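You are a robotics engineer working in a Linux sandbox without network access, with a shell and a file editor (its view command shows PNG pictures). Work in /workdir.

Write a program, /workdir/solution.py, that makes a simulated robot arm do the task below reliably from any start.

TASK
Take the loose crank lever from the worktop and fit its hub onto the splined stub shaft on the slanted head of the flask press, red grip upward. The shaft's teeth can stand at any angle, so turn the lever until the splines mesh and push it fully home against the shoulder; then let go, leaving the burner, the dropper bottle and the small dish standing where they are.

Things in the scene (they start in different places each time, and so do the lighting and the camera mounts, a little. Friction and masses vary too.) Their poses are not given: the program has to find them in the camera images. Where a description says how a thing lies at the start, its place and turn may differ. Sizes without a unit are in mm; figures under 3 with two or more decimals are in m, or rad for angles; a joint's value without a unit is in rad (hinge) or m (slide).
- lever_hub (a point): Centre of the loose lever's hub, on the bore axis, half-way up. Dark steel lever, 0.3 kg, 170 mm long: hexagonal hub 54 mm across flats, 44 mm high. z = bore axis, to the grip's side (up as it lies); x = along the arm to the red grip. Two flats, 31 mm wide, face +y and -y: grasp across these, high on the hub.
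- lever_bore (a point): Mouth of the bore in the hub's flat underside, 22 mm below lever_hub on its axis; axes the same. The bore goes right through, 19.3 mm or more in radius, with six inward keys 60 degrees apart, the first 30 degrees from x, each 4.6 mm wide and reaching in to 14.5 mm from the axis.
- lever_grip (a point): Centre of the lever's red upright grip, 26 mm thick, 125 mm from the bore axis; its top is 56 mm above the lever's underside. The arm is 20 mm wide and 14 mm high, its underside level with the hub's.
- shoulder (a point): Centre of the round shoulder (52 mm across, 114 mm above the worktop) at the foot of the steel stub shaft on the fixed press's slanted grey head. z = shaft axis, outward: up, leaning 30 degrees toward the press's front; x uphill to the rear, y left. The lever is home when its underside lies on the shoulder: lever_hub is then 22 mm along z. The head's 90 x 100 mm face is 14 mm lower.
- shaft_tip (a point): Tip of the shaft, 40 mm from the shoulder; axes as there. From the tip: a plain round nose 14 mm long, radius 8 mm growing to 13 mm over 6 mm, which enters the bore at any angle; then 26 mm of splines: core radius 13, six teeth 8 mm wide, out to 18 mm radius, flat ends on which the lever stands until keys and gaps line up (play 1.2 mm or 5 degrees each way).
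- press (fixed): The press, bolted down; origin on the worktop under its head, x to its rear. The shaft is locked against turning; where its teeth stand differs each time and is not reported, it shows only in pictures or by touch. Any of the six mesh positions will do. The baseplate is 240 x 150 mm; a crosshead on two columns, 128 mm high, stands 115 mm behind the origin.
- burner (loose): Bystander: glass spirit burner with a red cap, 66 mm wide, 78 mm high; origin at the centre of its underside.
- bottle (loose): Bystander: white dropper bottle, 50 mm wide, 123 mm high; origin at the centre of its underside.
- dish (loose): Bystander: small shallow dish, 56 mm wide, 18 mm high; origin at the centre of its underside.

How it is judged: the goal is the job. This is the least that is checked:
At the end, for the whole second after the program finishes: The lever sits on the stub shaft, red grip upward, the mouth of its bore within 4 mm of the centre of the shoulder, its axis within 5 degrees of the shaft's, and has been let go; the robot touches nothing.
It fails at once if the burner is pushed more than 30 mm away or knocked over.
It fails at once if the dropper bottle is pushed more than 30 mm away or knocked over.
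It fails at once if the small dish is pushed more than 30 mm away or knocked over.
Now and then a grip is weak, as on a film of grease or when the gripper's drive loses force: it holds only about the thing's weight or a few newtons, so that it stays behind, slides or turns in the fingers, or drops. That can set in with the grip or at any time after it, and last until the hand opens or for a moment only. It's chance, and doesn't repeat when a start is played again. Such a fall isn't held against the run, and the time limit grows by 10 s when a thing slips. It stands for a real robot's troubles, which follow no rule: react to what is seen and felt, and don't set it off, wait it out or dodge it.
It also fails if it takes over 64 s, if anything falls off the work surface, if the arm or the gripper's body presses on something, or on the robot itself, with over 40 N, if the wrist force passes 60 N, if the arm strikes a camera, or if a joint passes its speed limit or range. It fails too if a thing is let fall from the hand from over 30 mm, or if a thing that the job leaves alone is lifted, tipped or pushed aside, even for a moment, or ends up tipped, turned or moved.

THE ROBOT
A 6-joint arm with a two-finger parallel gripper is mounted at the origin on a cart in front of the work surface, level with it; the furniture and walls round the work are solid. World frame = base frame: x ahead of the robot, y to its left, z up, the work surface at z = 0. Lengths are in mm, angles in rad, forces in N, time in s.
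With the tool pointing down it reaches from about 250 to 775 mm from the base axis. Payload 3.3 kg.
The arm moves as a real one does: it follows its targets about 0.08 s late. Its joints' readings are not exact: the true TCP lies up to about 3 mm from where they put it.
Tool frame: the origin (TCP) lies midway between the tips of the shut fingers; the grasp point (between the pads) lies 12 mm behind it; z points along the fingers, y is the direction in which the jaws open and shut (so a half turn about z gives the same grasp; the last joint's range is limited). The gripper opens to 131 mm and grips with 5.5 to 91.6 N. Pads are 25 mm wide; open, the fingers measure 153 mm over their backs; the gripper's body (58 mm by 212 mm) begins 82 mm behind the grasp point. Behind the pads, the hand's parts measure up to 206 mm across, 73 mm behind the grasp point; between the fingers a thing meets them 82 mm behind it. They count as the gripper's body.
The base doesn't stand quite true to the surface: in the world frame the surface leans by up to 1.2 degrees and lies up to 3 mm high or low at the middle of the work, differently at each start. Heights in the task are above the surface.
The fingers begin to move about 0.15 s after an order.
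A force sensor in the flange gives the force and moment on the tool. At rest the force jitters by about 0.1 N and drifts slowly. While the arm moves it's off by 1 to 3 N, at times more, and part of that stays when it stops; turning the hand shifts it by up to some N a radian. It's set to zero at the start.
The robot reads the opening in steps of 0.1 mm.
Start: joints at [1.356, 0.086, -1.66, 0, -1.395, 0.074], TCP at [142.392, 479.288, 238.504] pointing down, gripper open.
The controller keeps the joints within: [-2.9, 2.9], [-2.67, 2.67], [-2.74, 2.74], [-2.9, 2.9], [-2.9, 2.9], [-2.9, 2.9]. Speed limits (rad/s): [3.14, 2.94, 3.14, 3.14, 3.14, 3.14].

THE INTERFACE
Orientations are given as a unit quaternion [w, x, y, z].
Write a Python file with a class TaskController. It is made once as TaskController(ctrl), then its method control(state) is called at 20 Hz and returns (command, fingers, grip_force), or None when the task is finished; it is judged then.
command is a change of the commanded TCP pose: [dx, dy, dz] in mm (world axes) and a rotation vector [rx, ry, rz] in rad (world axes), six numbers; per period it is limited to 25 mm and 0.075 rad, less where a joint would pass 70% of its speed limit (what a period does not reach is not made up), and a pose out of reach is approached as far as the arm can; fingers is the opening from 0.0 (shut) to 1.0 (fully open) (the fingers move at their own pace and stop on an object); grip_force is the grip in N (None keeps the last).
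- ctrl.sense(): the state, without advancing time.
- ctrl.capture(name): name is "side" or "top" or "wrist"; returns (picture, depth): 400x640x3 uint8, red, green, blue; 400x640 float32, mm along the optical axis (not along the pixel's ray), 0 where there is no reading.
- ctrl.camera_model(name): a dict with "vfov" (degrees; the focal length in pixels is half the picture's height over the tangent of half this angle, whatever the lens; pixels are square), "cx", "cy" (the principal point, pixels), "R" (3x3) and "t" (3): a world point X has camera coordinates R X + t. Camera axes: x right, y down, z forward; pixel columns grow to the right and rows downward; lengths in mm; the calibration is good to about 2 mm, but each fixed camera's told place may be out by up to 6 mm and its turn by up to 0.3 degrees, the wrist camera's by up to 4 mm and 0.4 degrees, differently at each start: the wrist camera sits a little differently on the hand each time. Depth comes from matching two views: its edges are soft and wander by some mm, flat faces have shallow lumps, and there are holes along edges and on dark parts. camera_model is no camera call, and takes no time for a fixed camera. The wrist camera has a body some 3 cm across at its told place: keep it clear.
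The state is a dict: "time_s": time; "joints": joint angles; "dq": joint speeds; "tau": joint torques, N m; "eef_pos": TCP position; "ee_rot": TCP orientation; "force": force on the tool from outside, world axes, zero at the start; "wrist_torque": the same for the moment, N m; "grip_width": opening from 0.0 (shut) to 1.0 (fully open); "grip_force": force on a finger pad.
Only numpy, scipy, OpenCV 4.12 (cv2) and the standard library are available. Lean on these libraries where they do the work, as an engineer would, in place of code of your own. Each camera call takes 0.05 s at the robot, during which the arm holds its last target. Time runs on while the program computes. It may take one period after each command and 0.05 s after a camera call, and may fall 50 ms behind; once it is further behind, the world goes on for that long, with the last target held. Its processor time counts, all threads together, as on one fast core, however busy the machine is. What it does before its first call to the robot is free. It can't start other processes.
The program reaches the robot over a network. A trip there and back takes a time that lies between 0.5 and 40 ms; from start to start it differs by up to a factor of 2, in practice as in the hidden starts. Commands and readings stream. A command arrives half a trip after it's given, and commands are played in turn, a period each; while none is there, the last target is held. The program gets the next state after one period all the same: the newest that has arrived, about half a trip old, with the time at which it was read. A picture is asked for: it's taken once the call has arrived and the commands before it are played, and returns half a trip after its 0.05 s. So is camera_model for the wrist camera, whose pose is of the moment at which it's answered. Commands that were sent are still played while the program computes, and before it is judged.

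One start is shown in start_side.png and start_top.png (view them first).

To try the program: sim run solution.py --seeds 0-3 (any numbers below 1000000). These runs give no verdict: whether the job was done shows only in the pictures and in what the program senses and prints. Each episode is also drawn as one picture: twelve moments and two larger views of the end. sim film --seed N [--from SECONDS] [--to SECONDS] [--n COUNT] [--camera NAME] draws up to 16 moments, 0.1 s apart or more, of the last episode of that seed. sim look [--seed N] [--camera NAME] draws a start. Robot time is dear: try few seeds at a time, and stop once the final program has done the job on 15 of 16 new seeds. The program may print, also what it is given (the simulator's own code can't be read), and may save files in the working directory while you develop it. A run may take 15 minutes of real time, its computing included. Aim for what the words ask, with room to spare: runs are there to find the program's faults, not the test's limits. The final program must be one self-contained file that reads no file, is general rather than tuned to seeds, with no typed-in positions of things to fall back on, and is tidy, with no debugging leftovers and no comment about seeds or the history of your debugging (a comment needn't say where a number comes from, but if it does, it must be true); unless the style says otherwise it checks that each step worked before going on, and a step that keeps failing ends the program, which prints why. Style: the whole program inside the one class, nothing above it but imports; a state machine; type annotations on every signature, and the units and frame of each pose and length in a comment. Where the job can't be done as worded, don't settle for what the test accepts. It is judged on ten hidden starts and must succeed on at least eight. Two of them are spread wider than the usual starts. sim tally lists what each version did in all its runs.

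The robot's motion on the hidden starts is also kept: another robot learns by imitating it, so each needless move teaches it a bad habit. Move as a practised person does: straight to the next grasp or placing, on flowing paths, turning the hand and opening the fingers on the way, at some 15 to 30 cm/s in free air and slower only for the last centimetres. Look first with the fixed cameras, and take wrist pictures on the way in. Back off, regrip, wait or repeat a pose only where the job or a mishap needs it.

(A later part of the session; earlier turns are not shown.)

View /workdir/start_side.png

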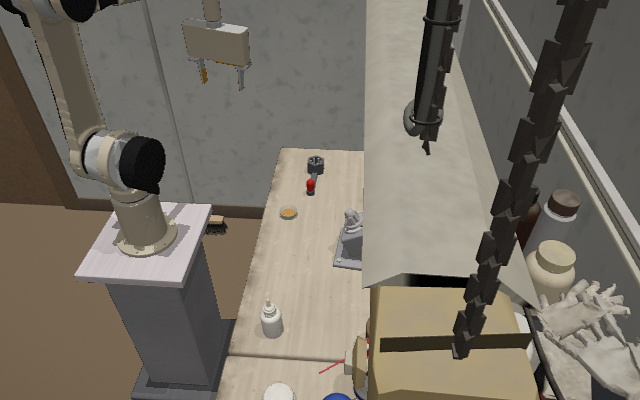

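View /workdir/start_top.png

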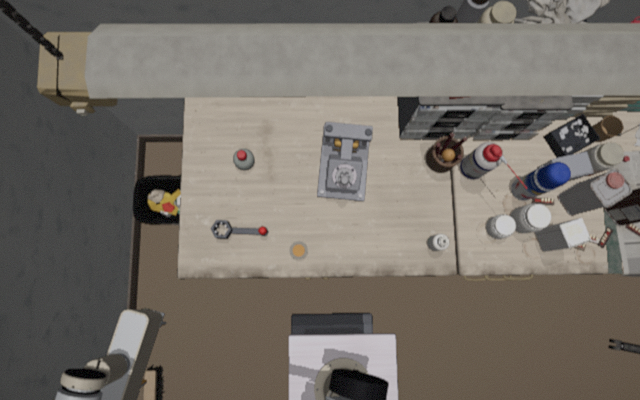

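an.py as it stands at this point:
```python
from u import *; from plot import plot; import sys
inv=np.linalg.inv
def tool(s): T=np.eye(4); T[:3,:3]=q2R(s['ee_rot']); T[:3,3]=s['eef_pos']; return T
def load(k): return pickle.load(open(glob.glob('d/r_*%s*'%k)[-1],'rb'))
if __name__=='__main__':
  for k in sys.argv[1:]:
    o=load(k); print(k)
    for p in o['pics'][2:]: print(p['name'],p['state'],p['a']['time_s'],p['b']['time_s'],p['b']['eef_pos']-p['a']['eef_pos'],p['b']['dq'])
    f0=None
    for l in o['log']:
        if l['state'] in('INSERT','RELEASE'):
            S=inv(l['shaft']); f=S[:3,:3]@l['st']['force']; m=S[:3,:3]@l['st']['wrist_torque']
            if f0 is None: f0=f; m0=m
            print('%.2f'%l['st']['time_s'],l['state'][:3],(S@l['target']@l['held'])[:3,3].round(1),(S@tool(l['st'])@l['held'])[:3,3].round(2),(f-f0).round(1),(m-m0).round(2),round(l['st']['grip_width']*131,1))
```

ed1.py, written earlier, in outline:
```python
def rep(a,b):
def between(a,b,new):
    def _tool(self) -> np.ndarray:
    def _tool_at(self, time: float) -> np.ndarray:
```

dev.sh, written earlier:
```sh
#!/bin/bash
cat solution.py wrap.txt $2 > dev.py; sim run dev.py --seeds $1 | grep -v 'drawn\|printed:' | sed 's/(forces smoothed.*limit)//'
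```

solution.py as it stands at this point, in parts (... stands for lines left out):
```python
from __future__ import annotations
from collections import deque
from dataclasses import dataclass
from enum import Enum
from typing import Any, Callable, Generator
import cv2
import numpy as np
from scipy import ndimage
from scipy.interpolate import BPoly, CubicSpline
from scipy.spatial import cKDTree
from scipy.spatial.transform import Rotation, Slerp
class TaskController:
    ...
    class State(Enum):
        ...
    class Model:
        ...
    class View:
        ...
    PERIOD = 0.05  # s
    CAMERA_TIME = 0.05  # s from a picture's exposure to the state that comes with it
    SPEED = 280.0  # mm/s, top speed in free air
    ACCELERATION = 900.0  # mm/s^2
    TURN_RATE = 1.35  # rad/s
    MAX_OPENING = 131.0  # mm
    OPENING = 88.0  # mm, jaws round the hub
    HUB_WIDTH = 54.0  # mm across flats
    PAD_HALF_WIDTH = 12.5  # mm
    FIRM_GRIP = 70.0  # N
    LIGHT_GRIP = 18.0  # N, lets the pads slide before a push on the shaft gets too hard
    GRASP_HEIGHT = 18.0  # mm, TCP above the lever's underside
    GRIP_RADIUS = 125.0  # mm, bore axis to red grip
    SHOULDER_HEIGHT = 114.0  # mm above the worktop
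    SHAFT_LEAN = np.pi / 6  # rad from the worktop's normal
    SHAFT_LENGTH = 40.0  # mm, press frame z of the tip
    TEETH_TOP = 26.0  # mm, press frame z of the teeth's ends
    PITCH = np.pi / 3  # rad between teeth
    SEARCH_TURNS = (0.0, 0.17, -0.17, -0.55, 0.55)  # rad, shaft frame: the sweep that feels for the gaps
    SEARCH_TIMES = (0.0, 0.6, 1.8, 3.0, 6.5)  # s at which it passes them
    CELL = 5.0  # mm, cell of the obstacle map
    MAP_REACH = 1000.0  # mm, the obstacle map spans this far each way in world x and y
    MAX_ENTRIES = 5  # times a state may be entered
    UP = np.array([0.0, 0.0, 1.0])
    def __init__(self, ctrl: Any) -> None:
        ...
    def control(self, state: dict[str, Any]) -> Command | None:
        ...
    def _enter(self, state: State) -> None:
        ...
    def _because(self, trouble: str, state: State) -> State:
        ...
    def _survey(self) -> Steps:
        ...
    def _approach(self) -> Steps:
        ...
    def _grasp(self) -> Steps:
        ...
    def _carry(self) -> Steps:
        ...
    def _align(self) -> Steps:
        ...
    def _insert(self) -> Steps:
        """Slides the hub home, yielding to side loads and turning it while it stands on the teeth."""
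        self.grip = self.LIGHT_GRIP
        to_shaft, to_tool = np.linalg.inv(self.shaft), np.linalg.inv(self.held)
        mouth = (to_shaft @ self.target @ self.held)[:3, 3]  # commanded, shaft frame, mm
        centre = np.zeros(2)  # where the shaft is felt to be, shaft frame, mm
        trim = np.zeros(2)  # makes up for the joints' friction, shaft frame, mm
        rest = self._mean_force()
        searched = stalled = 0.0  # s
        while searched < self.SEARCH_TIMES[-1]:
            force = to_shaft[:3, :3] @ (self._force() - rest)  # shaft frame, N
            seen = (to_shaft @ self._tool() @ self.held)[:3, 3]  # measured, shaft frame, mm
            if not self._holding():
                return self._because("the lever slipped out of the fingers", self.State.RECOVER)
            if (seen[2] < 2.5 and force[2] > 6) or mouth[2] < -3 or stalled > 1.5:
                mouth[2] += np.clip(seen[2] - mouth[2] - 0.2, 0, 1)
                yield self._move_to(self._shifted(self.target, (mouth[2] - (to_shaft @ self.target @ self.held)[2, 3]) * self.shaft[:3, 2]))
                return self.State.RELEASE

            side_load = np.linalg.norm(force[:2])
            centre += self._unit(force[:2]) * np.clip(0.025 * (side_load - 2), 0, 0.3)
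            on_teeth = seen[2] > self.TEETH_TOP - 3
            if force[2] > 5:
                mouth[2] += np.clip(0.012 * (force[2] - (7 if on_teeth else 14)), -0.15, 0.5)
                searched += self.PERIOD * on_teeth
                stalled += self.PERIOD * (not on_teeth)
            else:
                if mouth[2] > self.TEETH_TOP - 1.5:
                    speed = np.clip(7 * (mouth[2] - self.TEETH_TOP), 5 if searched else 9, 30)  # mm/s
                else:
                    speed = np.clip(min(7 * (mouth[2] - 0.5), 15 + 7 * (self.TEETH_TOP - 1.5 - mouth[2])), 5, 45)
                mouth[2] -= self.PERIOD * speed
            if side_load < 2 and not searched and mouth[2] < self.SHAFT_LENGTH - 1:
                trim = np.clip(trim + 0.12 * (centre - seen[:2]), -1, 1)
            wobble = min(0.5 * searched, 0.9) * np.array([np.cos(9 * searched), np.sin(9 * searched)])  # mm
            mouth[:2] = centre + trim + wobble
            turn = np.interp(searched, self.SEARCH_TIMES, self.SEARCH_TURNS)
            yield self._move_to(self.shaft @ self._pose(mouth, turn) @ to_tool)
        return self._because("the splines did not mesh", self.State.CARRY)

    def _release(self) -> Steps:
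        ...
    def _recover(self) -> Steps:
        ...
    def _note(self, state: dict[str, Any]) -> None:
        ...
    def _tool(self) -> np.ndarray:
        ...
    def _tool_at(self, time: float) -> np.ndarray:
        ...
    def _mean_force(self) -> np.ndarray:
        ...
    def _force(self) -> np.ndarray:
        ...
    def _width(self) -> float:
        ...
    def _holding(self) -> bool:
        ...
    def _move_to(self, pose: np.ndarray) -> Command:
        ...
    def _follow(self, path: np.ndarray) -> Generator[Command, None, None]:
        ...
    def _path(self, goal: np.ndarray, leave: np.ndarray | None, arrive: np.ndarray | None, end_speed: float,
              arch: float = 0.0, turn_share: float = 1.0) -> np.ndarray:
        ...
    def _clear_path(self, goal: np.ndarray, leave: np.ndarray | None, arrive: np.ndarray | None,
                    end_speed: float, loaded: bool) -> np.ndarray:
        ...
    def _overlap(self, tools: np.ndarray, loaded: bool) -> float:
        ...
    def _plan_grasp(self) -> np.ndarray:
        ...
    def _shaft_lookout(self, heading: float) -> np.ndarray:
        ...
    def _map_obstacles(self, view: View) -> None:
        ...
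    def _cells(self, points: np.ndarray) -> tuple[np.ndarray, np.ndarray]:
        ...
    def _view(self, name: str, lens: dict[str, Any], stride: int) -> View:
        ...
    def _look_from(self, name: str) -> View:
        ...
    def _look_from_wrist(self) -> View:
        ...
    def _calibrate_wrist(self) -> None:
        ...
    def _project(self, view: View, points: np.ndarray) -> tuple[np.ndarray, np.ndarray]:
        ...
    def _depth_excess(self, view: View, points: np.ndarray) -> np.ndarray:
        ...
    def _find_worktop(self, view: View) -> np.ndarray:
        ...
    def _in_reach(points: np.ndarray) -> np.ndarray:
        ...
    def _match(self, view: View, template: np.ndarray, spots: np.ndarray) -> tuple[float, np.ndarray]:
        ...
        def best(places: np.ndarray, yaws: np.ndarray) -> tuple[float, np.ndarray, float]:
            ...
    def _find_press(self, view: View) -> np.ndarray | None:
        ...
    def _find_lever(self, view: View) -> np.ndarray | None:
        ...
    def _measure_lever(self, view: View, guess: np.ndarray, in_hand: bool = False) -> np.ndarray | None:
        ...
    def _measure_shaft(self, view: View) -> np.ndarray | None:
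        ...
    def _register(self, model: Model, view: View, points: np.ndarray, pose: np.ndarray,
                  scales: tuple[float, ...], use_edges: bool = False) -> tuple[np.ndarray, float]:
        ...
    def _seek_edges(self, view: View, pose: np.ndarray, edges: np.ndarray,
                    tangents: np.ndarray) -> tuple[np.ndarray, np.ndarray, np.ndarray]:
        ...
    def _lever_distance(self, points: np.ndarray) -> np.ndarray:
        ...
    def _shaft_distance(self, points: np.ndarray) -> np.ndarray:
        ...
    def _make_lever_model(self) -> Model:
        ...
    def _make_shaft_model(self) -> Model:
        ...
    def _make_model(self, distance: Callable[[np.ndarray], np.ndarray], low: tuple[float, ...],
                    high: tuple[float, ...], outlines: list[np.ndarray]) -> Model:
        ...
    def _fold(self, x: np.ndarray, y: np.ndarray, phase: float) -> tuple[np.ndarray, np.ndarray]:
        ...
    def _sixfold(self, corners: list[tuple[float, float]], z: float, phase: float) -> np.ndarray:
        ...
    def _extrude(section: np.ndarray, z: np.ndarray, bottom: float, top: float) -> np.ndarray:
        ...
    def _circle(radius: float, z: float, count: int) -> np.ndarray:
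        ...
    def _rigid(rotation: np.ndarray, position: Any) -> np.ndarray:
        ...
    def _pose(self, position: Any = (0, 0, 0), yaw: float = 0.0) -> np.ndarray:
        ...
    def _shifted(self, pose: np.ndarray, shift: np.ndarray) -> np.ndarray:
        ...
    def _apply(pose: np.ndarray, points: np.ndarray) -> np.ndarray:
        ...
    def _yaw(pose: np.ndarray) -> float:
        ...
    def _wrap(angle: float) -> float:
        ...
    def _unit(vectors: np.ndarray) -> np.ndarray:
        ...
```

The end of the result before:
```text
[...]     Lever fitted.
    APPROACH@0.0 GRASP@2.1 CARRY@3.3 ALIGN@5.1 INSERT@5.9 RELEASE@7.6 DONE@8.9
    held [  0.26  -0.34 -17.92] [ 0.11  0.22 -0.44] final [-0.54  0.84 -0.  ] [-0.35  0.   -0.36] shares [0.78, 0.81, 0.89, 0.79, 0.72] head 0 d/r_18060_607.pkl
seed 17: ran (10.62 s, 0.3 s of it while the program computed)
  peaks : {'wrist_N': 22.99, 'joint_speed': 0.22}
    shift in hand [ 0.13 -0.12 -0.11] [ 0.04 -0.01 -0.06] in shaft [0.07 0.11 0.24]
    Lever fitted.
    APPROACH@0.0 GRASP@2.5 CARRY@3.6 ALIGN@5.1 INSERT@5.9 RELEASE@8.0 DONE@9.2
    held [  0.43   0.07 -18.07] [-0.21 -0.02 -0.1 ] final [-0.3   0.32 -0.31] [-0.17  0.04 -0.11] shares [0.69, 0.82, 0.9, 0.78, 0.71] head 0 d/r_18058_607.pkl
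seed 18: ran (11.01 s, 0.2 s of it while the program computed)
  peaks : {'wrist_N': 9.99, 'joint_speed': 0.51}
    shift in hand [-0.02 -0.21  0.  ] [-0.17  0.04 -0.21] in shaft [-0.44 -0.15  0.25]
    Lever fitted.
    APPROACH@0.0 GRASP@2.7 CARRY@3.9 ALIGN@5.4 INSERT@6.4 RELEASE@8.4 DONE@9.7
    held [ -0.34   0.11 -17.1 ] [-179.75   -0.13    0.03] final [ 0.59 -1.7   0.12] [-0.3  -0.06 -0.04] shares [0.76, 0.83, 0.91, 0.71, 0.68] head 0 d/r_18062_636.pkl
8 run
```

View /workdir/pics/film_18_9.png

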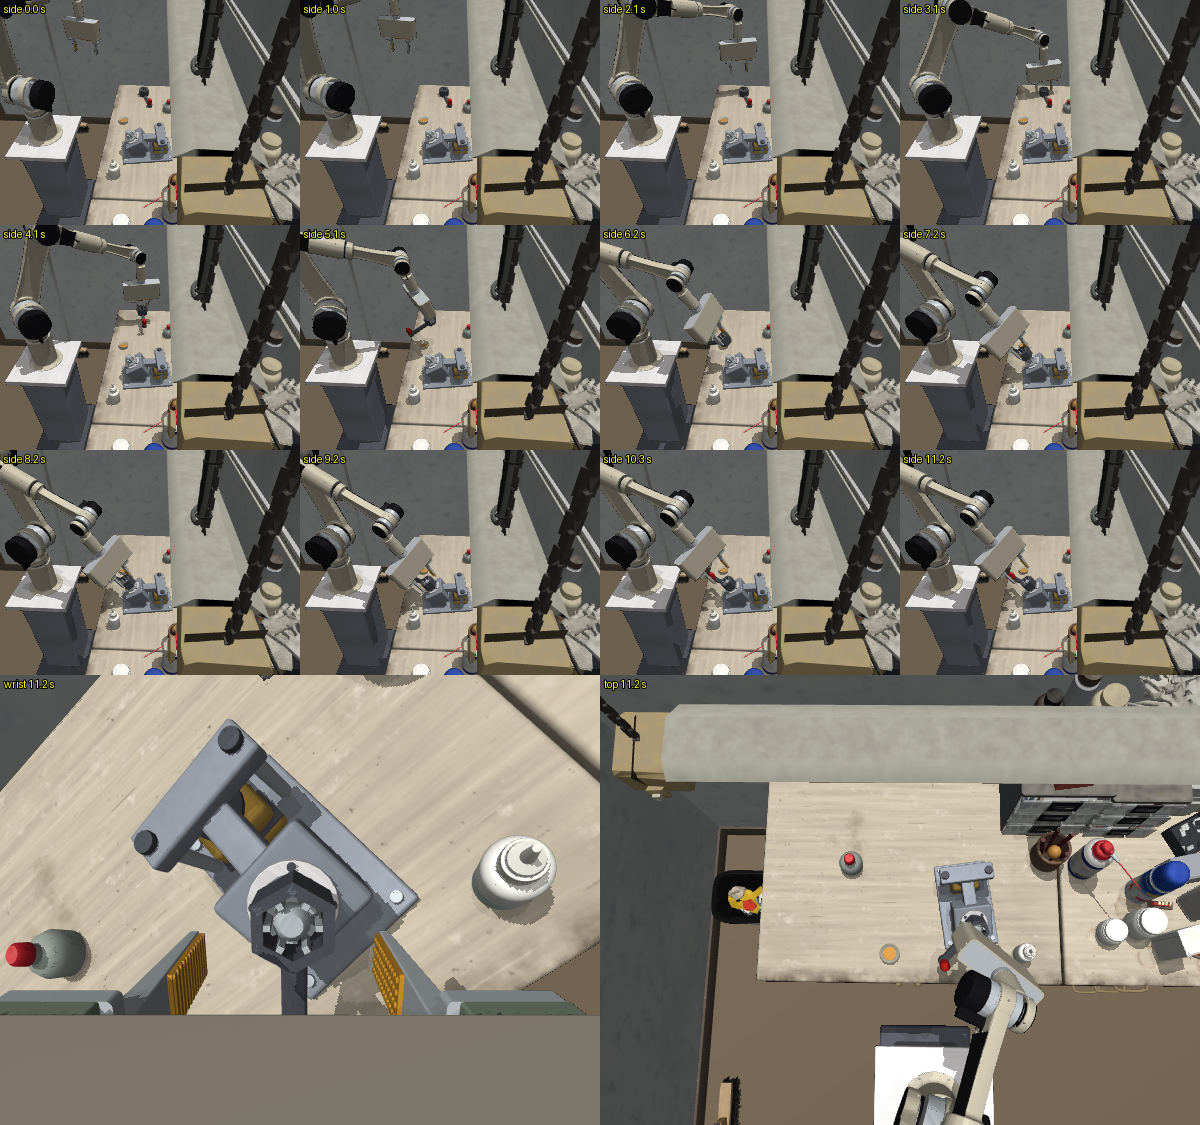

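```bash
cd /workdir; python3 -c "
from an import *
for k in ['18041_670','18058_628','18060_607','18058_607','18041_622']:
    o=load(k); L=[l for l in o['log'] if l['state']=='INSERT'][:12]; print(k,[(round(l['st']['grip_force'],1),round(l['st']['grip_width']*131,1),round(l['st']['force'][2],1)) for l in L])
" | sed 's/np.float64//g'
```

```text
18041_670 [(70.0, 53.6, (-4.2)), (18.0, 53.9, (-5.5)), (18.0, 53.9, (-4.6)), (18.0, 53.9, (-4.4)), (18.0, 53.9, (-4.9)), (18.0, 53.9, (-3.1)), (18.0, 53.9, (-5.8)), (18.0, 53.9, (-2.3)), (18.0, 53.9, (-2.6)), (18.0, 53.9, (-3.2)), (18.0, 53.9, (-2.4)), (18.0, 53.9, (-1.2))]
18058_628 [(70.0, 53.6, (-3.2)), (18.0, 53.9, (-4.7)), (18.0, 53.9, (-4.0)), (18.0, 53.9, (-3.2)), (18.0, 53.9, (-3.0)), (18.0, 53.9, (-0.1)), (18.0, 53.9, (-0.8)), (18.0, 53.9, (-0.5)), (18.0, 53.9, (-1.9)), (18.0, 53.9, (-2.3)), (18.0, 53.9, (-2.1)), (18.0, 53.9, (-1.5))]
18060_607 [(70.0, 53.6, (-3.4)), (18.0, 53.9, (-4.6)), (18.0, 53.9, (-5.2)), (18.0, 53.9, (-4.4)), (18.0, 53.9, (-3.8)), (18.0, 53.9, (-2.7)), (18.0, 53.9, (-3.9)), (18.0, 53.9, (-1.6)), (18.0, 53.9, (-1.7)), (18.0, 53.9, (-2.3)), (18.0, 53.9, (-2.2)), (18.0, 53.9, (-1.8))]
18058_607 [(70.0, 53.6, (-2.2)), (18.0, 53.9, (-2.0)), (18.0, 53.9, (-2.5)), (18.0, 53.9, (-2.1)), (18.0, 53.9, (-1.9)), (18.0, 53.9, (-2.3)), (18.0, 53.9, (-1.8)), (18.0, 53.9, (-1.8)), (18.0, 53.9, (-1.8)), (18.0, 53.9, (-2.4)), (18.0, 53.9, (-1.8)), (18.0, 53.9, (-2.0))]
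18041_622 [(70.0, 53.6, (-5.1)), (18.0, 53.9, (-5.8)), (18.0, 53.9, (-5.7)), (18.0, 53.9, (-4.4)), (18.0, 53.9, (-4.5)), (18.0, 53.9, (-3.3)), (18.0, 53.9, (-1.0)), (18.0, 53.9, (-0.2)), (18.0, 53.9, (-3.4)), (18.0, 53.9, (-3.1)), (18.0, 53.9, (-2.9)), (18.0, 53.9, (-3.7))]
```

```bash
cd /workdir; python3 - <<'E'
import ed1
from ed1 import *
rep("        self.grip = self.LIGHT_GRIP\n","")
rep("            side_load = np","            self.grip = max(self.LIGHT_GRIP, 0.85 * self.grip)\n            side_load = np")
rep("FIRM_GRIP = 70.0","FIRM_GRIP = 60.0"); rep("LIGHT_GRIP = 18.0","LIGHT_GRIP = 14.0")
open('solution.py','w').write(ed1.s)
E
./dev.sh 14-23 inj1.txt
```

```text
seed 14: ran (12.43 s, 0.29 s of it while the program computed)
  peaks : {'wrist_N': 27.57, 'joint_speed': 0.22}
    shift in hand [-0.49  0.08 -4.69] [-0.45  0.33 -0.06] in shaft [-0.58 -0.62  0.44]
    Lever fitted.
    APPROACH@0.0 GRASP@2.3 CARRY@3.5 ALIGN@5.9 INSERT@6.6 RELEASE@9.9 DONE@11.1
    held [  2.84  -0.01 -19.06] [-180.      5.27    0.47] final [ 0.12 -0.77  0.37] [-0.51  0.28 -0.04] shares [0.81, 0.83, 0.63, 0.75, 0.71] head 0 d/r_18136_665.pkl
seed 15: ran (10.38 s, 0.21 s of it while the program computed)
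  peaks : {'wrist_N': 8.68, 'joint_speed': 0.28}
    shift in hand [ 0.01  0.   -0.07] [-0.09  0.07  0.03] in shaft [-0.5   0.07  0.98]
    Lever fitted.
    APPROACH@0.0 GRASP@2.3 CARRY@3.5 ALIGN@5.2 INSERT@5.9 RELEASE@7.8 DONE@9.1
    held [  0.83   0.39 -17.88] [-179.95    2.03   -0.3 ] final [ 1.18 -1.75  0.47] [-0.44  0.23 -0.22] shares [0.79, 0.81, 0.91, 0.72, 0.69] head 0 d/r_18139_628.pkl
seed 16: ran (10.93 s, 0.66 s of it while the program computed)
  peaks : {'wrist_N': 14.01, 'joint_speed': 0.32}
    shift in hand [-0.04 -0.07 -0.15] [ 0.07 -0.08 -0.08] in shaft [ 0.16 -0.03  0.42]
    Lever fitted.
    APPROACH@0.0 GRASP@2.4 CARRY@3.6 ALIGN@5.4 INSERT@6.2 RELEASE@8.2 DONE@9.5
    held [  0.43  -0.23 -17.88] [ 0.02  0.21 -0.27] final [-0.6   0.87  0.32] [-0.35  0.13  0.01] shares [0.79, 0.81, 0.9, 0.77, 0.73] head 0 d/r_18135_605.pkl
seed 17: ran (10.47 s, 0.2 s of it while the program computed)
  peaks : {'wrist_N': 6.82, 'joint_speed': 0.22}
    shift in hand [-0.09 -0.15 -0.03] [-0.04  0.17 -0.21] in shaft [-0.02  0.2   0.38]
    Lever fitted.
    APPROACH@0.0 GRASP@2.3 CARRY@3.4 ALIGN@5.0 INSERT@5.8 RELEASE@7.8 DONE@9.1
    held [  0.49   0.03 -17.99] [-0.15  0.03 -0.09] final [-0.35  0.49 -0.17] [-0.    0.28 -0.12] shares [0.71, 0.84, 0.91, 0.77, 0.72] head 0 d/r_18123_604.pkl
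seed 18: ran (11.07 s, 0.26 s of it while the program computed)
  peaks : {'wrist_N': 11.23, 'joint_speed': 0.51}
    shift in hand [ 0.04 -0.21 -0.03] [-0.29 -0.13 -0.26] in shaft [-0.41 -0.06  0.27]
    Lever fitted.
    APPROACH@0.0 GRASP@2.7 CARRY@3.9 ALIGN@5.4 INSERT@6.4 RELEASE@8.4 DONE@9.7
    held [ -0.5    0.18 -17.01] [-179.63   -0.19   -0.1 ] final [ 0.46 -1.51  0.11] [-0.4   0.16  0.39] shares [0.79, 0.83, 0.91, 0.71, 0.68] head 0 d/r_18146_636.pkl
seed 19: ran (11.21 s, 0.29 s of it while the program computed)
  peaks : {'wrist_N': 12.28, 'joint_speed': 0.33}
    shift in hand [ 0.09 -0.16  0.16] [-0.19 -0.31 -0.25] in shaft [-0.59 -0.5   0.75]
    Lever fitted.
    APPROACH@0.0 GRASP@3.0 CARRY@4.2 ALIGN@5.8 INSERT@6.7 RELEASE@8.7 DONE@9.9
    held [ -0.71   0.09 -17.33] [-179.84    0.16   -0.21] final [ 0.93 -0.51  0.21] [ 0.06 -0.17  0.02] shares [0.69, 0.82, 0.93, 0.7, 0.68] head 0 d/r_18160_580.pkl
seed 20: ran (10.91 s, 0.16 s of it while the program computed)
  peaks : {'wrist_N': 5.66, 'joint_speed': 0.28}
    shift in hand [1.53 0.1  2.41] [-0.13 -0.   -0.01] in shaft [ 0.35 -0.26  0.13]
    Lever fitted.
    APPROACH@0.0 GRASP@2.5 CARRY@3.6 ALIGN@5.1 INSERT@5.8 RELEASE@8.3 DONE@9.6
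    held [  0.65   0.13 -18.72] [179.82   0.09   0.23] final [ 0.96 -0.59  0.16] [ 0.28 -0.03  0.19] shares [0.77, 0.81, 0.91, 0.71, 0.66] head 0 d/r_18175_559.pkl
seed 21: ran (10.77 s, 0.29 s of it while the program computed)
  peaks : {'wrist_N': 18.35, 'joint_speed': 0.45}
    shift in hand [-0.03 -0.03  0.01] [-0.03 -0.06 -0.07] in shaft [-0.38 -0.05  0.07]
    Lever fitted.
    APPROACH@0.0 GRASP@2.3 CARRY@3.5 ALIGN@5.2 INSERT@6.1 RELEASE@8.2 DONE@9.5
    held [ -0.04   0.18 -17.95] [179.96   0.07   0.07] final [ 0.97 -0.94 -0.42] [ 0.22  0.1  -0.18] shares [0.8, 0.85, 0.92, 0.71, 0.7] head 0 d/r_18163_498.pkl
seed 22: ran (10.81 s, 0.14 s of it while the program computed)
  peaks : {'wrist_N': 7.39, 'joint_speed': 0.35}
    shift in hand [0.08 0.12 0.  ] [ 0.19 -0.15  0.15] in shaft [-0.53  0.12  0.04]
    Lever fitted.
    APPROACH@0.0 GRASP@2.3 CARRY@3.4 ALIGN@5.5 INSERT@6.2 RELEASE@8.3 DONE@9.5
    held [ -0.39   0.26 -18.31] [-179.91   -0.02   -0.04] final [ 0.69 -0.71 -0.1 ] [-0.09 -0.09  0.06] shares [0.77, 0.82, 0.92, 0.69, 0.66] head 0 d/r_18170_615.pkl
seed 23: ran (11.07 s, 0.12 s of it while the program computed)
  peaks : {'wrist_N': 20.83, 'joint_speed': 0.43}
    shift in hand [-0.1   0.21 -0.02] [ 0.02 -0.01  0.33] in shaft [0.21 0.17 0.28]
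    Lever fitted.
    APPROACH@0.0 GRASP@2.8 CARRY@3.9 ALIGN@5.8 INSERT@6.5 RELEASE@8.5 DONE@9.8
    held [ -0.08   0.07 -17.32] [179.81  -0.09   0.11] final [ 0.49 -0.73  0.15] [0.2  0.24 0.3 ] shares [0.76, 0.82, 0.92, 0.71, 0.69] head 0 d/r_18179_501.pkl
10 run
```

```bash
cd /workdir; cat > an3.py <<'E'
from an import *
rows=[]
for k in sys.argv[1:]:
    o=load(k); L=o['log'][1:]; t=[l['st']['time_s'] for l in L]; R=[q2R(l['st']['ee_rot']) for l in L]; P=np.array([l['st']['eef_pos'] for l in L])
    v=np.linalg.norm(np.gradient(P,t,axis=0),axis=1)
    plot(t,[(k+' F',[l['st']['force'] for l in L]),('M tool',[r.T@l['st']['wrist_torque'] for r,l in zip(R,L)]),('z, speed',np.c_[P[:,2],v]),('width, grip',[(l['st']['grip_width']*131,l['st']['grip_force']) for l in L])],'m.png',W=900,H=190); rows.append(cv2.imread('m.png'))
while len(rows)%2: rows.append(rows[0]*0)
cv2.imwrite('m.png',np.vstack([np.hstack(rows[i:i+2]) for i in range(0,len(rows),2)]))
E
cat > ov.py <<'E'
from an import *
from solution import TaskController as TC
c=TC(None); ims=[]
for k in sys.argv[1:]:
    o=load(k)
    for p in o['pics'][2:]:
        im=np.clip(p['im'][...,::-1]*1.3,0,255).astype(np.uint8); lens=p['lens'] or o['lens']; f=200/np.tan(np.radians(lens['vfov'])/2)
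        for n,T,cam,sh in p.get('fits',[]):
            X=c._apply(inv(cam)@T,(c.lever_model if n=='lever' else c.shaft_model).edges)
            for u,v in (X[:,:2]/X[:,2:]*f+[lens['cx'],lens['cy']]).round().astype(int):
                if 0<=u<640 and 0<=v<400: im[v,u]=(0,255,0)
        cv2.putText(im,'%s %s %.1f %s'%(k,p['state'],p['b']['time_s'],[round(float(x[3]),2) for x in p.get('fits',[])]),(5,390),0,.55,(0,255,255)); ims.append(im)
while len(ims)%3: ims.append(ims[0]*0)
cv2.imwrite('m2.png',np.vstack([np.hstack(ims[i:i+3]) for i in range(0,len(ims),3)]))
E
python3 an3.py 18136_665 18139_628 17813_446 18175_559; python3 ov.py 18136_665 18139_628
```

View /workdir/m.png

View /workdir/m2.png

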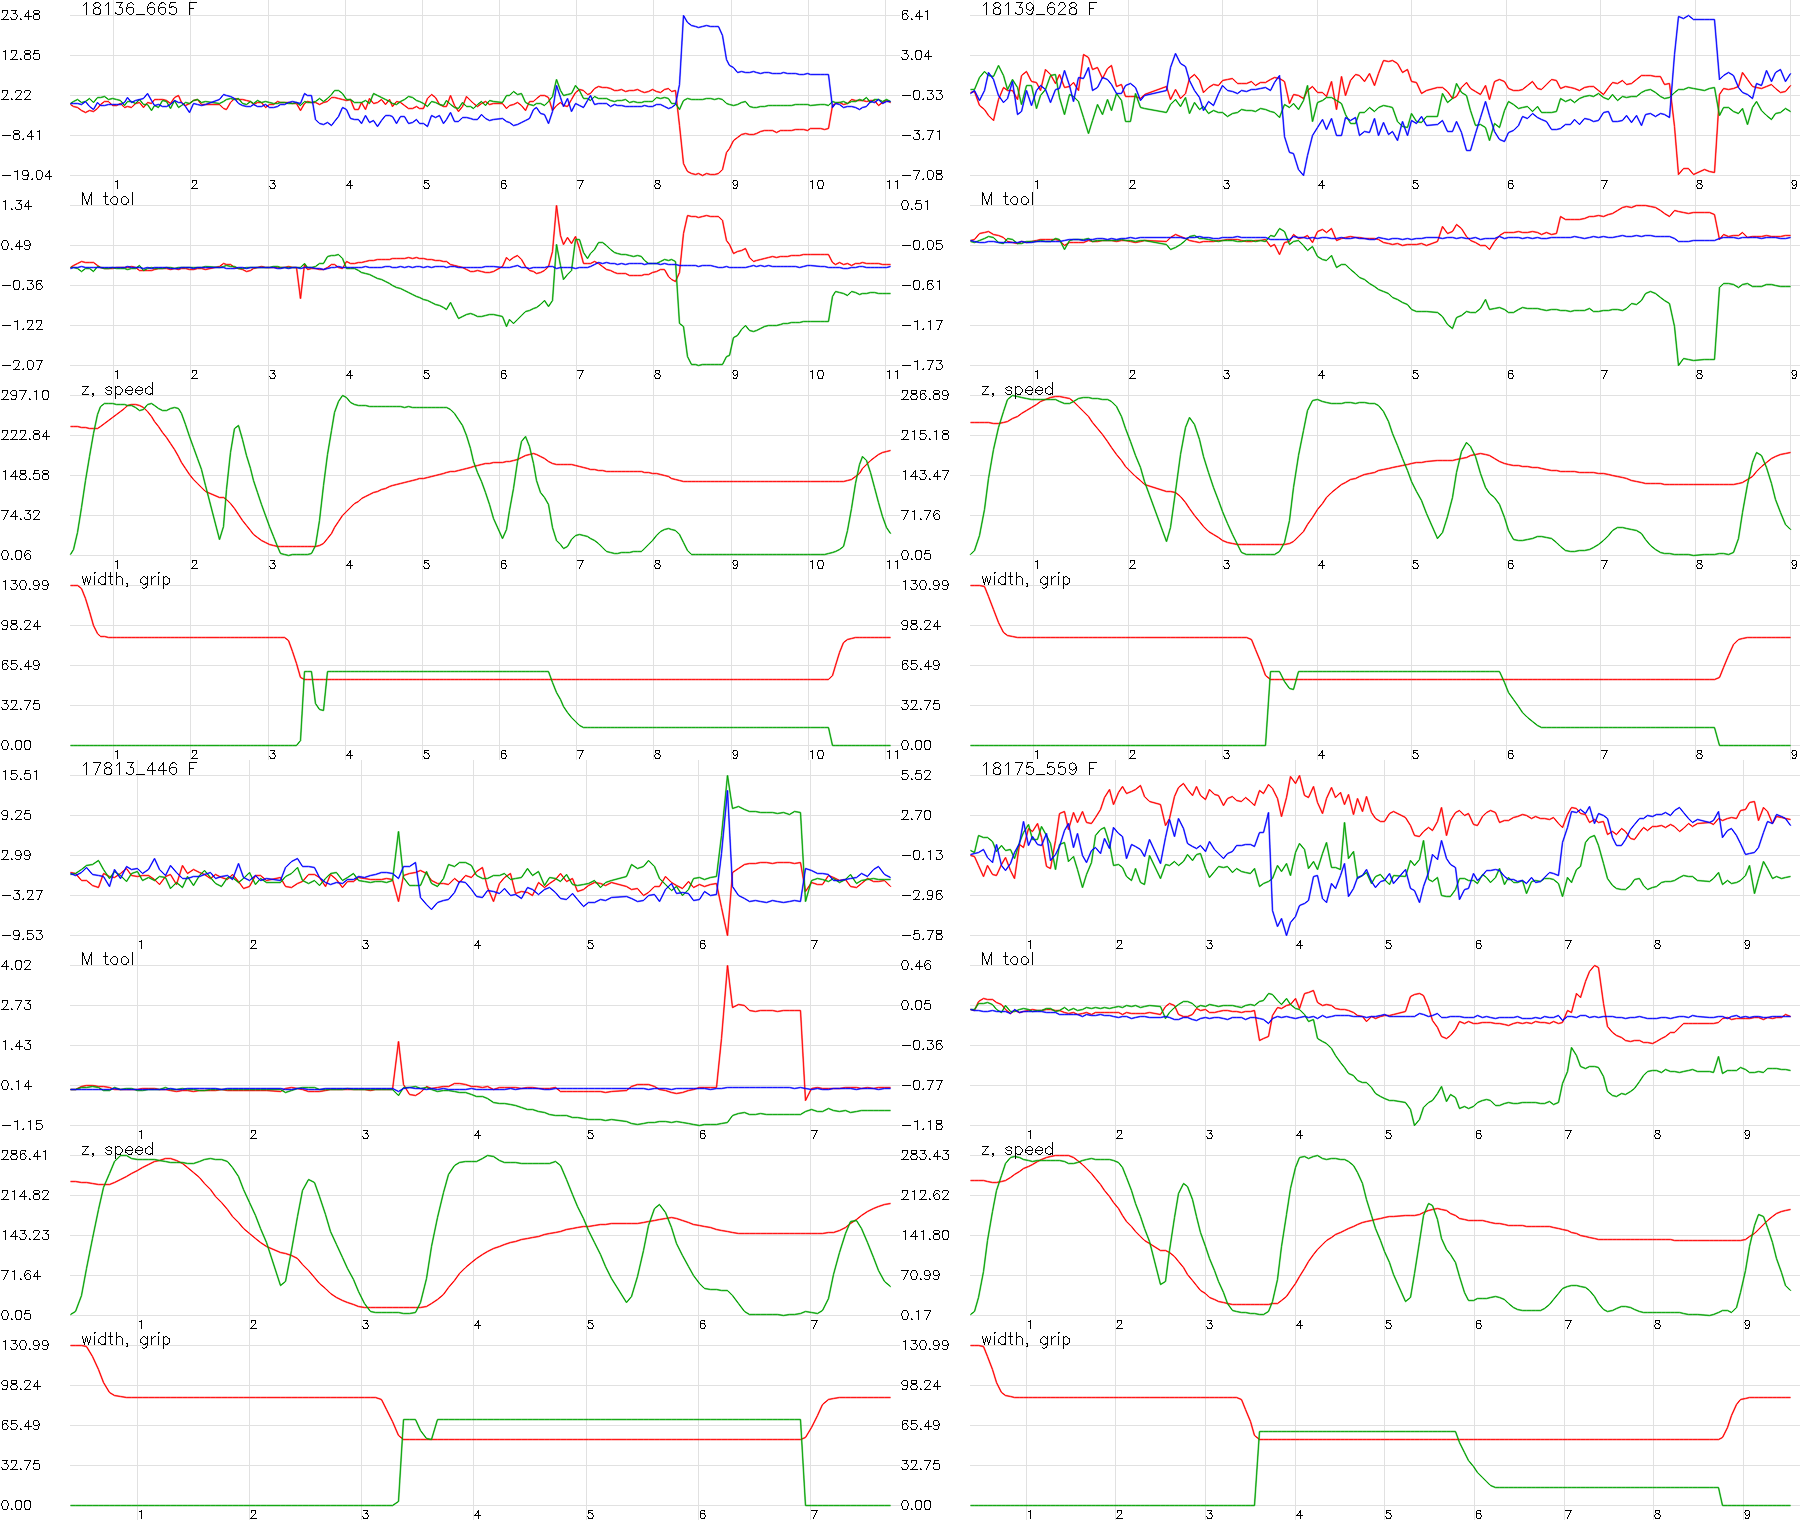

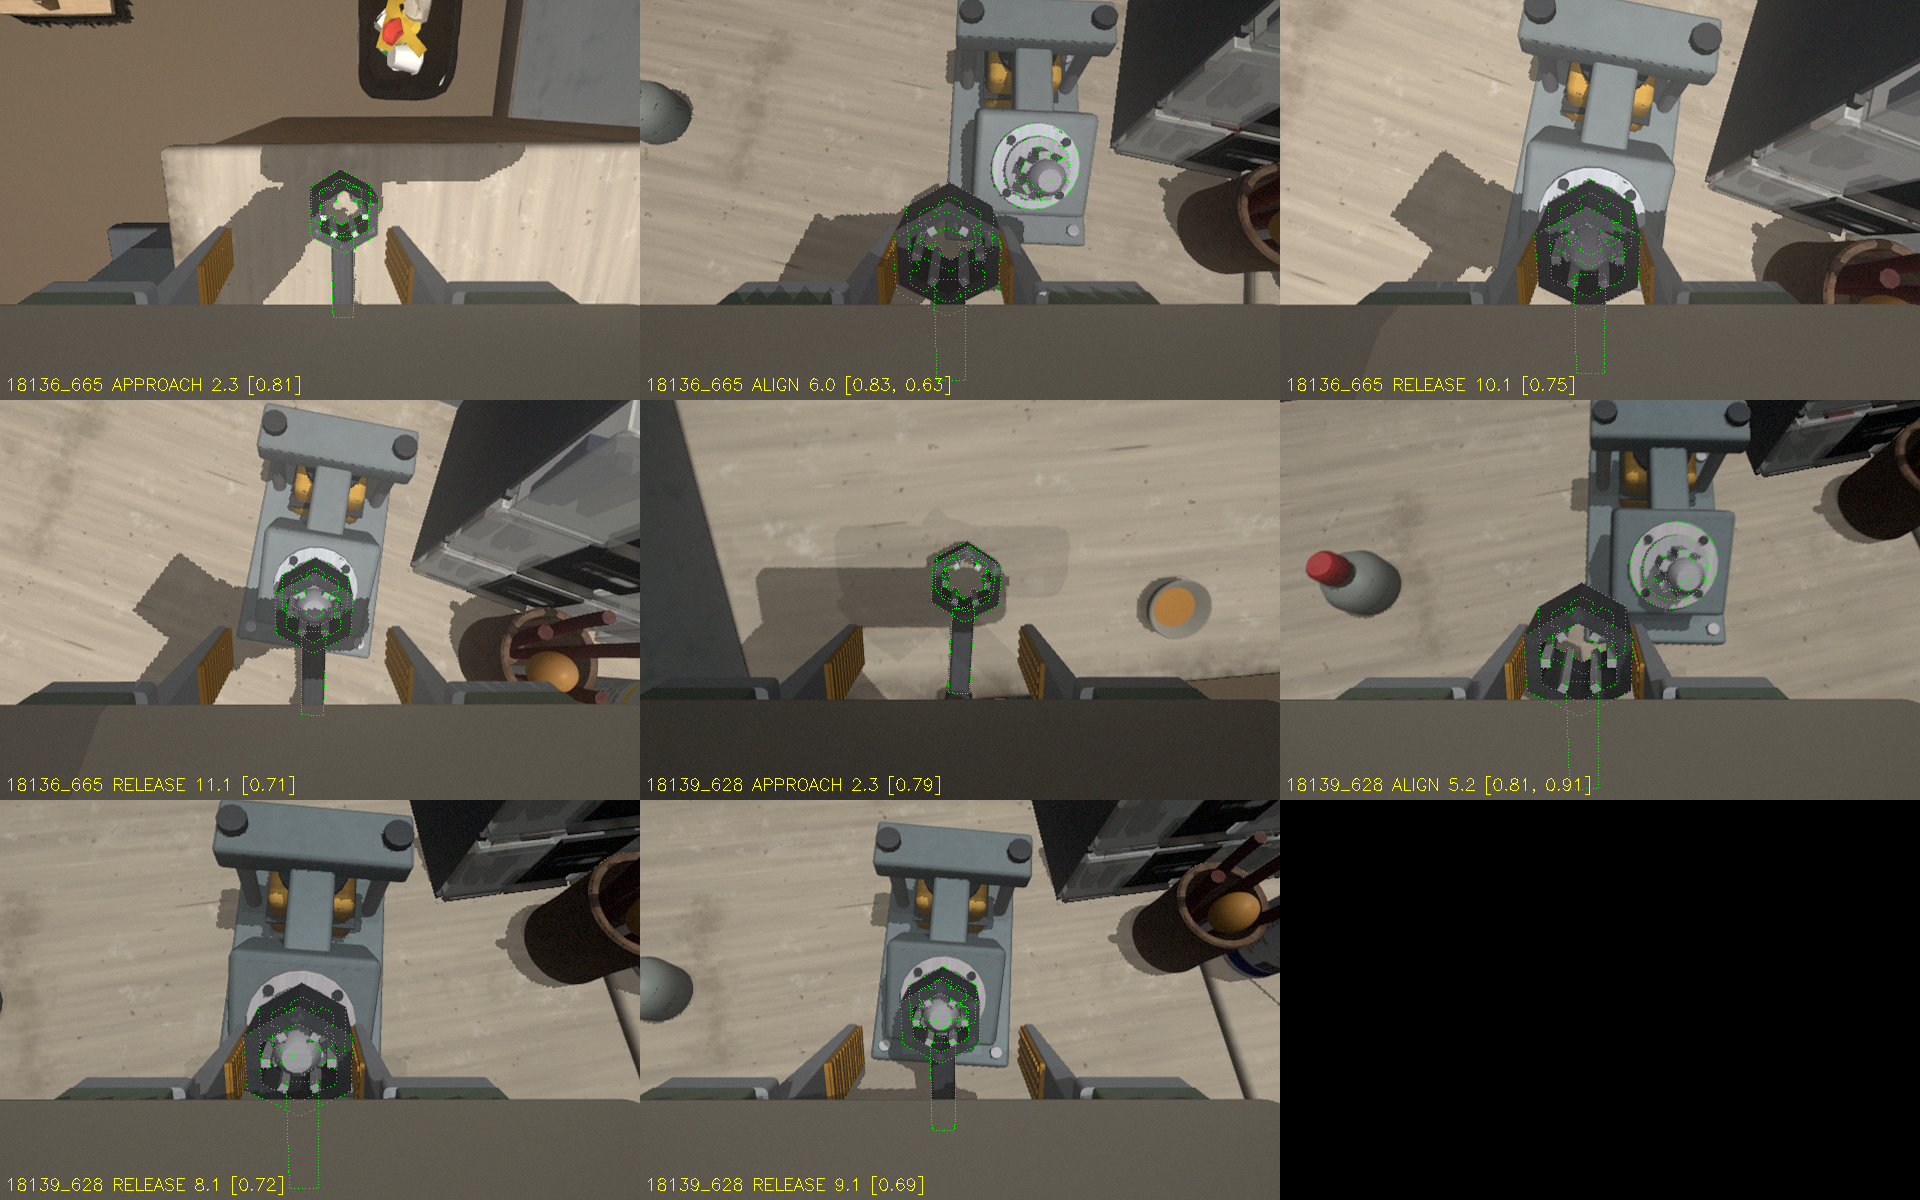

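```bash
cd /workdir; python3 -c "
from an import *
for f in sorted(glob.glob('d/r_*')):
    o=pickle.load(open(f,'rb')); L=[l for l in o['log'] if l['state'] in('CARRY','ALIGN')]; g=np.array([l['st']['grip_force'] for l in L]); h=np.diag([1,-1,-1,1])@o['log'][-1]['held']
    F=np.array([l['st']['force'] for l in L]); F0=np.mean([l['st']['force'] for l in o['log'] if l['state']=='GRASP'][-8:-3],0)
    print(f[4:],g[:8].round(0),g[8:].min().round(),'pitch %.1f'%Rot.from_matrix(h[:3,:3]).as_euler('ZYX',True)[1],'maxF %.1f'%np.linalg.norm(F-F0,axis=1).max(),'dFz',(F[3:10,2].mean()-F0[2]).round(1), 'qmin',np.min([l['st']['joints'] for l in o['log']],0)[[2,4]],np.max([l['st']['joints'] for l in o['log']],0)[4].round(2))
"
```

```text
17806_607.pkl [70. 70. 70. 70. 70. 70. 70. 70.] 70.0 pitch 0.2 maxF 6.1 dFz -4.1 qmin [-2.138 -1.462] -0.52
17808_562.pkl [70. 70. 70. 70. 70. 70. 70. 70.] 70.0 pitch 0.0 maxF 6.7 dFz -5.2 qmin [-2.312 -1.454] -0.47
17810_660.pkl [70. 70. 70. 70. 70. 70. 70. 70.] 70.0 pitch 0.0 maxF 7.0 dFz -4.7 qmin [-2.074 -1.49 ] -0.58
17813_446.pkl [70. 70. 70. 61. 54. 53. 70. 70.] 70.0 pitch 3.3 maxF 5.4 dFz -4.0 qmin [-2.502 -1.47 ] -0.6
17933_524.pkl [70. 70. 70. 70. 70. 70. 70. 70.] 70.0 pitch -0.0 maxF 7.9 dFz -4.9 qmin [-2.344 -1.464] -0.55
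17934_507.pkl [70. 70. 70. 70. 70. 70. 70. 70.] 70.0 pitch -0.2 maxF 7.7 dFz -5.5 qmin [-2.37  -1.481] -0.57
17935_559.pkl [70. 70. 70. 70. 70. 70. 70. 70.] 70.0 pitch -0.1 maxF 5.9 dFz -4.1 qmin [-2.262 -1.471] -0.51
17938_470.pkl [70. 70. 70. 70. 70. 70. 70. 70.] 70.0 pitch -0.1 maxF 6.1 dFz -2.9 qmin [-2.454 -1.49 ] -0.62
17957_534.pkl [70. 70. 70. 70. 70. 70. 70. 70.] 70.0 pitch 0.3 maxF 6.0 dFz -4.5 qmin [-2.212 -1.488] -0.54
17960_454.pkl [70. 70. 70. 70. 70. 70. 70. 70.] 70.0 pitch 0.2 maxF 7.3 dFz -3.6 qmin [-2.498 -1.479] -0.64
17965_483.pkl [70. 70. 70. 70. 70. 70. 70. 70.] 70.0 pitch 0.0 maxF 7.5 dFz -5.0 qmin [-2.317 -1.501] -0.67
17971_621.pkl [70. 70. 70. 70. 70. 70. 70. 70.] 70.0 pitch -0.0 maxF 8.1 dFz -7.0 qmin [-2.144 -1.486] -0.52
18034_467.pkl [70. 70. 70. 70. 70. 70. 70. 70.] 70.0 pitch -0.1 maxF 6.9 dFz -5.5 qmin [-2.429 -1.477] -0.67
18038_473.pkl [70. 70. 70. 70. 70. 70. 70. 70.] 70.0 pitch -0.4 maxF 8.3 dFz -5.4 qmin [-2.428 -1.493] -0.65
18041_622.pkl [70. 70. 70. 70. 70. 70. 70. 70.] 70.0 pitch 0.0 maxF 7.8 dFz -6.4 qmin [-2.136 -1.486] -0.51
18041_670.pkl [70. 70. 70. 70. 70. 70. 70. 70.] 70.0 pitch -0.0 maxF 7.0 dFz -5.1 qmin [-2.06  -1.495] -0.62
18058_607.pkl [70. 70. 70. 70. 70. 70. 70. 70.] 70.0 pitch -0.0 maxF 5.6 dFz -4.7 qmin [-2.181 -1.473] -0.52
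18058_628.pkl [70. 70. 70. 70. 70. 70. 70. 70.] 70.0 pitch 0.1 maxF 7.5 dFz -5.8 qmin [-2.091 -1.478] -0.54
18060_607.pkl [70. 70. 70. 70. 70. 70. 70. 70.] 70.0 pitch 0.2 maxF 5.7 dFz -4.2 qmin [-2.158 -1.469] -0.54
18062_636.pkl [70. 70. 70. 70. 70. 70. 70. 70.] 70.0 pitch -0.1 maxF 7.1 dFz -5.2 qmin [-2.087 -1.474] -0.51
18123_604.pkl [60. 60. 60. 60. 60. 60. 60. 60.] 60.0 pitch 0.0 maxF 5.6 dFz -4.2 qmin [-2.188 -1.473] -0.51
18135_605.pkl [60. 60. 60. 60. 60. 60. 60. 60.] 60.0 pitch 0.2 maxF 5.5 dFz -4.2 qmin [-2.174 -1.469] -0.53
18136_665.pkl [60. 60. 60. 34. 29. 29. 60. 60.] 60.0 pitch 5.3 maxF 6.2 dFz -4.5 qmin [-2.074 -1.494] -0.67
18139_628.pkl [60. 60. 60. 52. 46. 45. 60. 60.] 60.0 pitch 2.0 maxF 7.3 dFz -5.3 qmin [-2.091 -1.478] -0.58
18146_636.pkl [60. 60. 60. 60. 60. 60. 60. 60.] 60.0 pitch -0.2 maxF 7.3 dFz -5.7 qmin [-2.087 -1.474] -0.51
18160_580.pkl [60. 60. 60. 60. 60. 60. 60. 60.] 60.0 pitch 0.2 maxF 4.8 dFz -3.2 qmin [-2.189 -1.479] -0.54
18163_498.pkl [60. 60. 60. 60. 60. 60. 60. 60.] 60.0 pitch 0.1 maxF 5.7 dFz -5.0 qmin [-2.353 -1.492] -0.65
18170_615.pkl [60. 60. 60. 60. 60. 60. 60. 60.] 60.0 pitch -0.0 maxF 6.3 dFz -4.3 qmin [-2.175 -1.484] -0.55
18175_559.pkl [60. 60. 60. 60. 60. 60. 60. 60.] 60.0 pitch 0.1 maxF 6.0 dFz -4.8 qmin [-2.291 -1.486] -0.52
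18179_501.pkl [60. 60. 60. 60. 60. 60. 60. 60.] 60.0 pitch -0.1 maxF 5.8 dFz -5.0 qmin [-2.407 -1.488] -0.55
```

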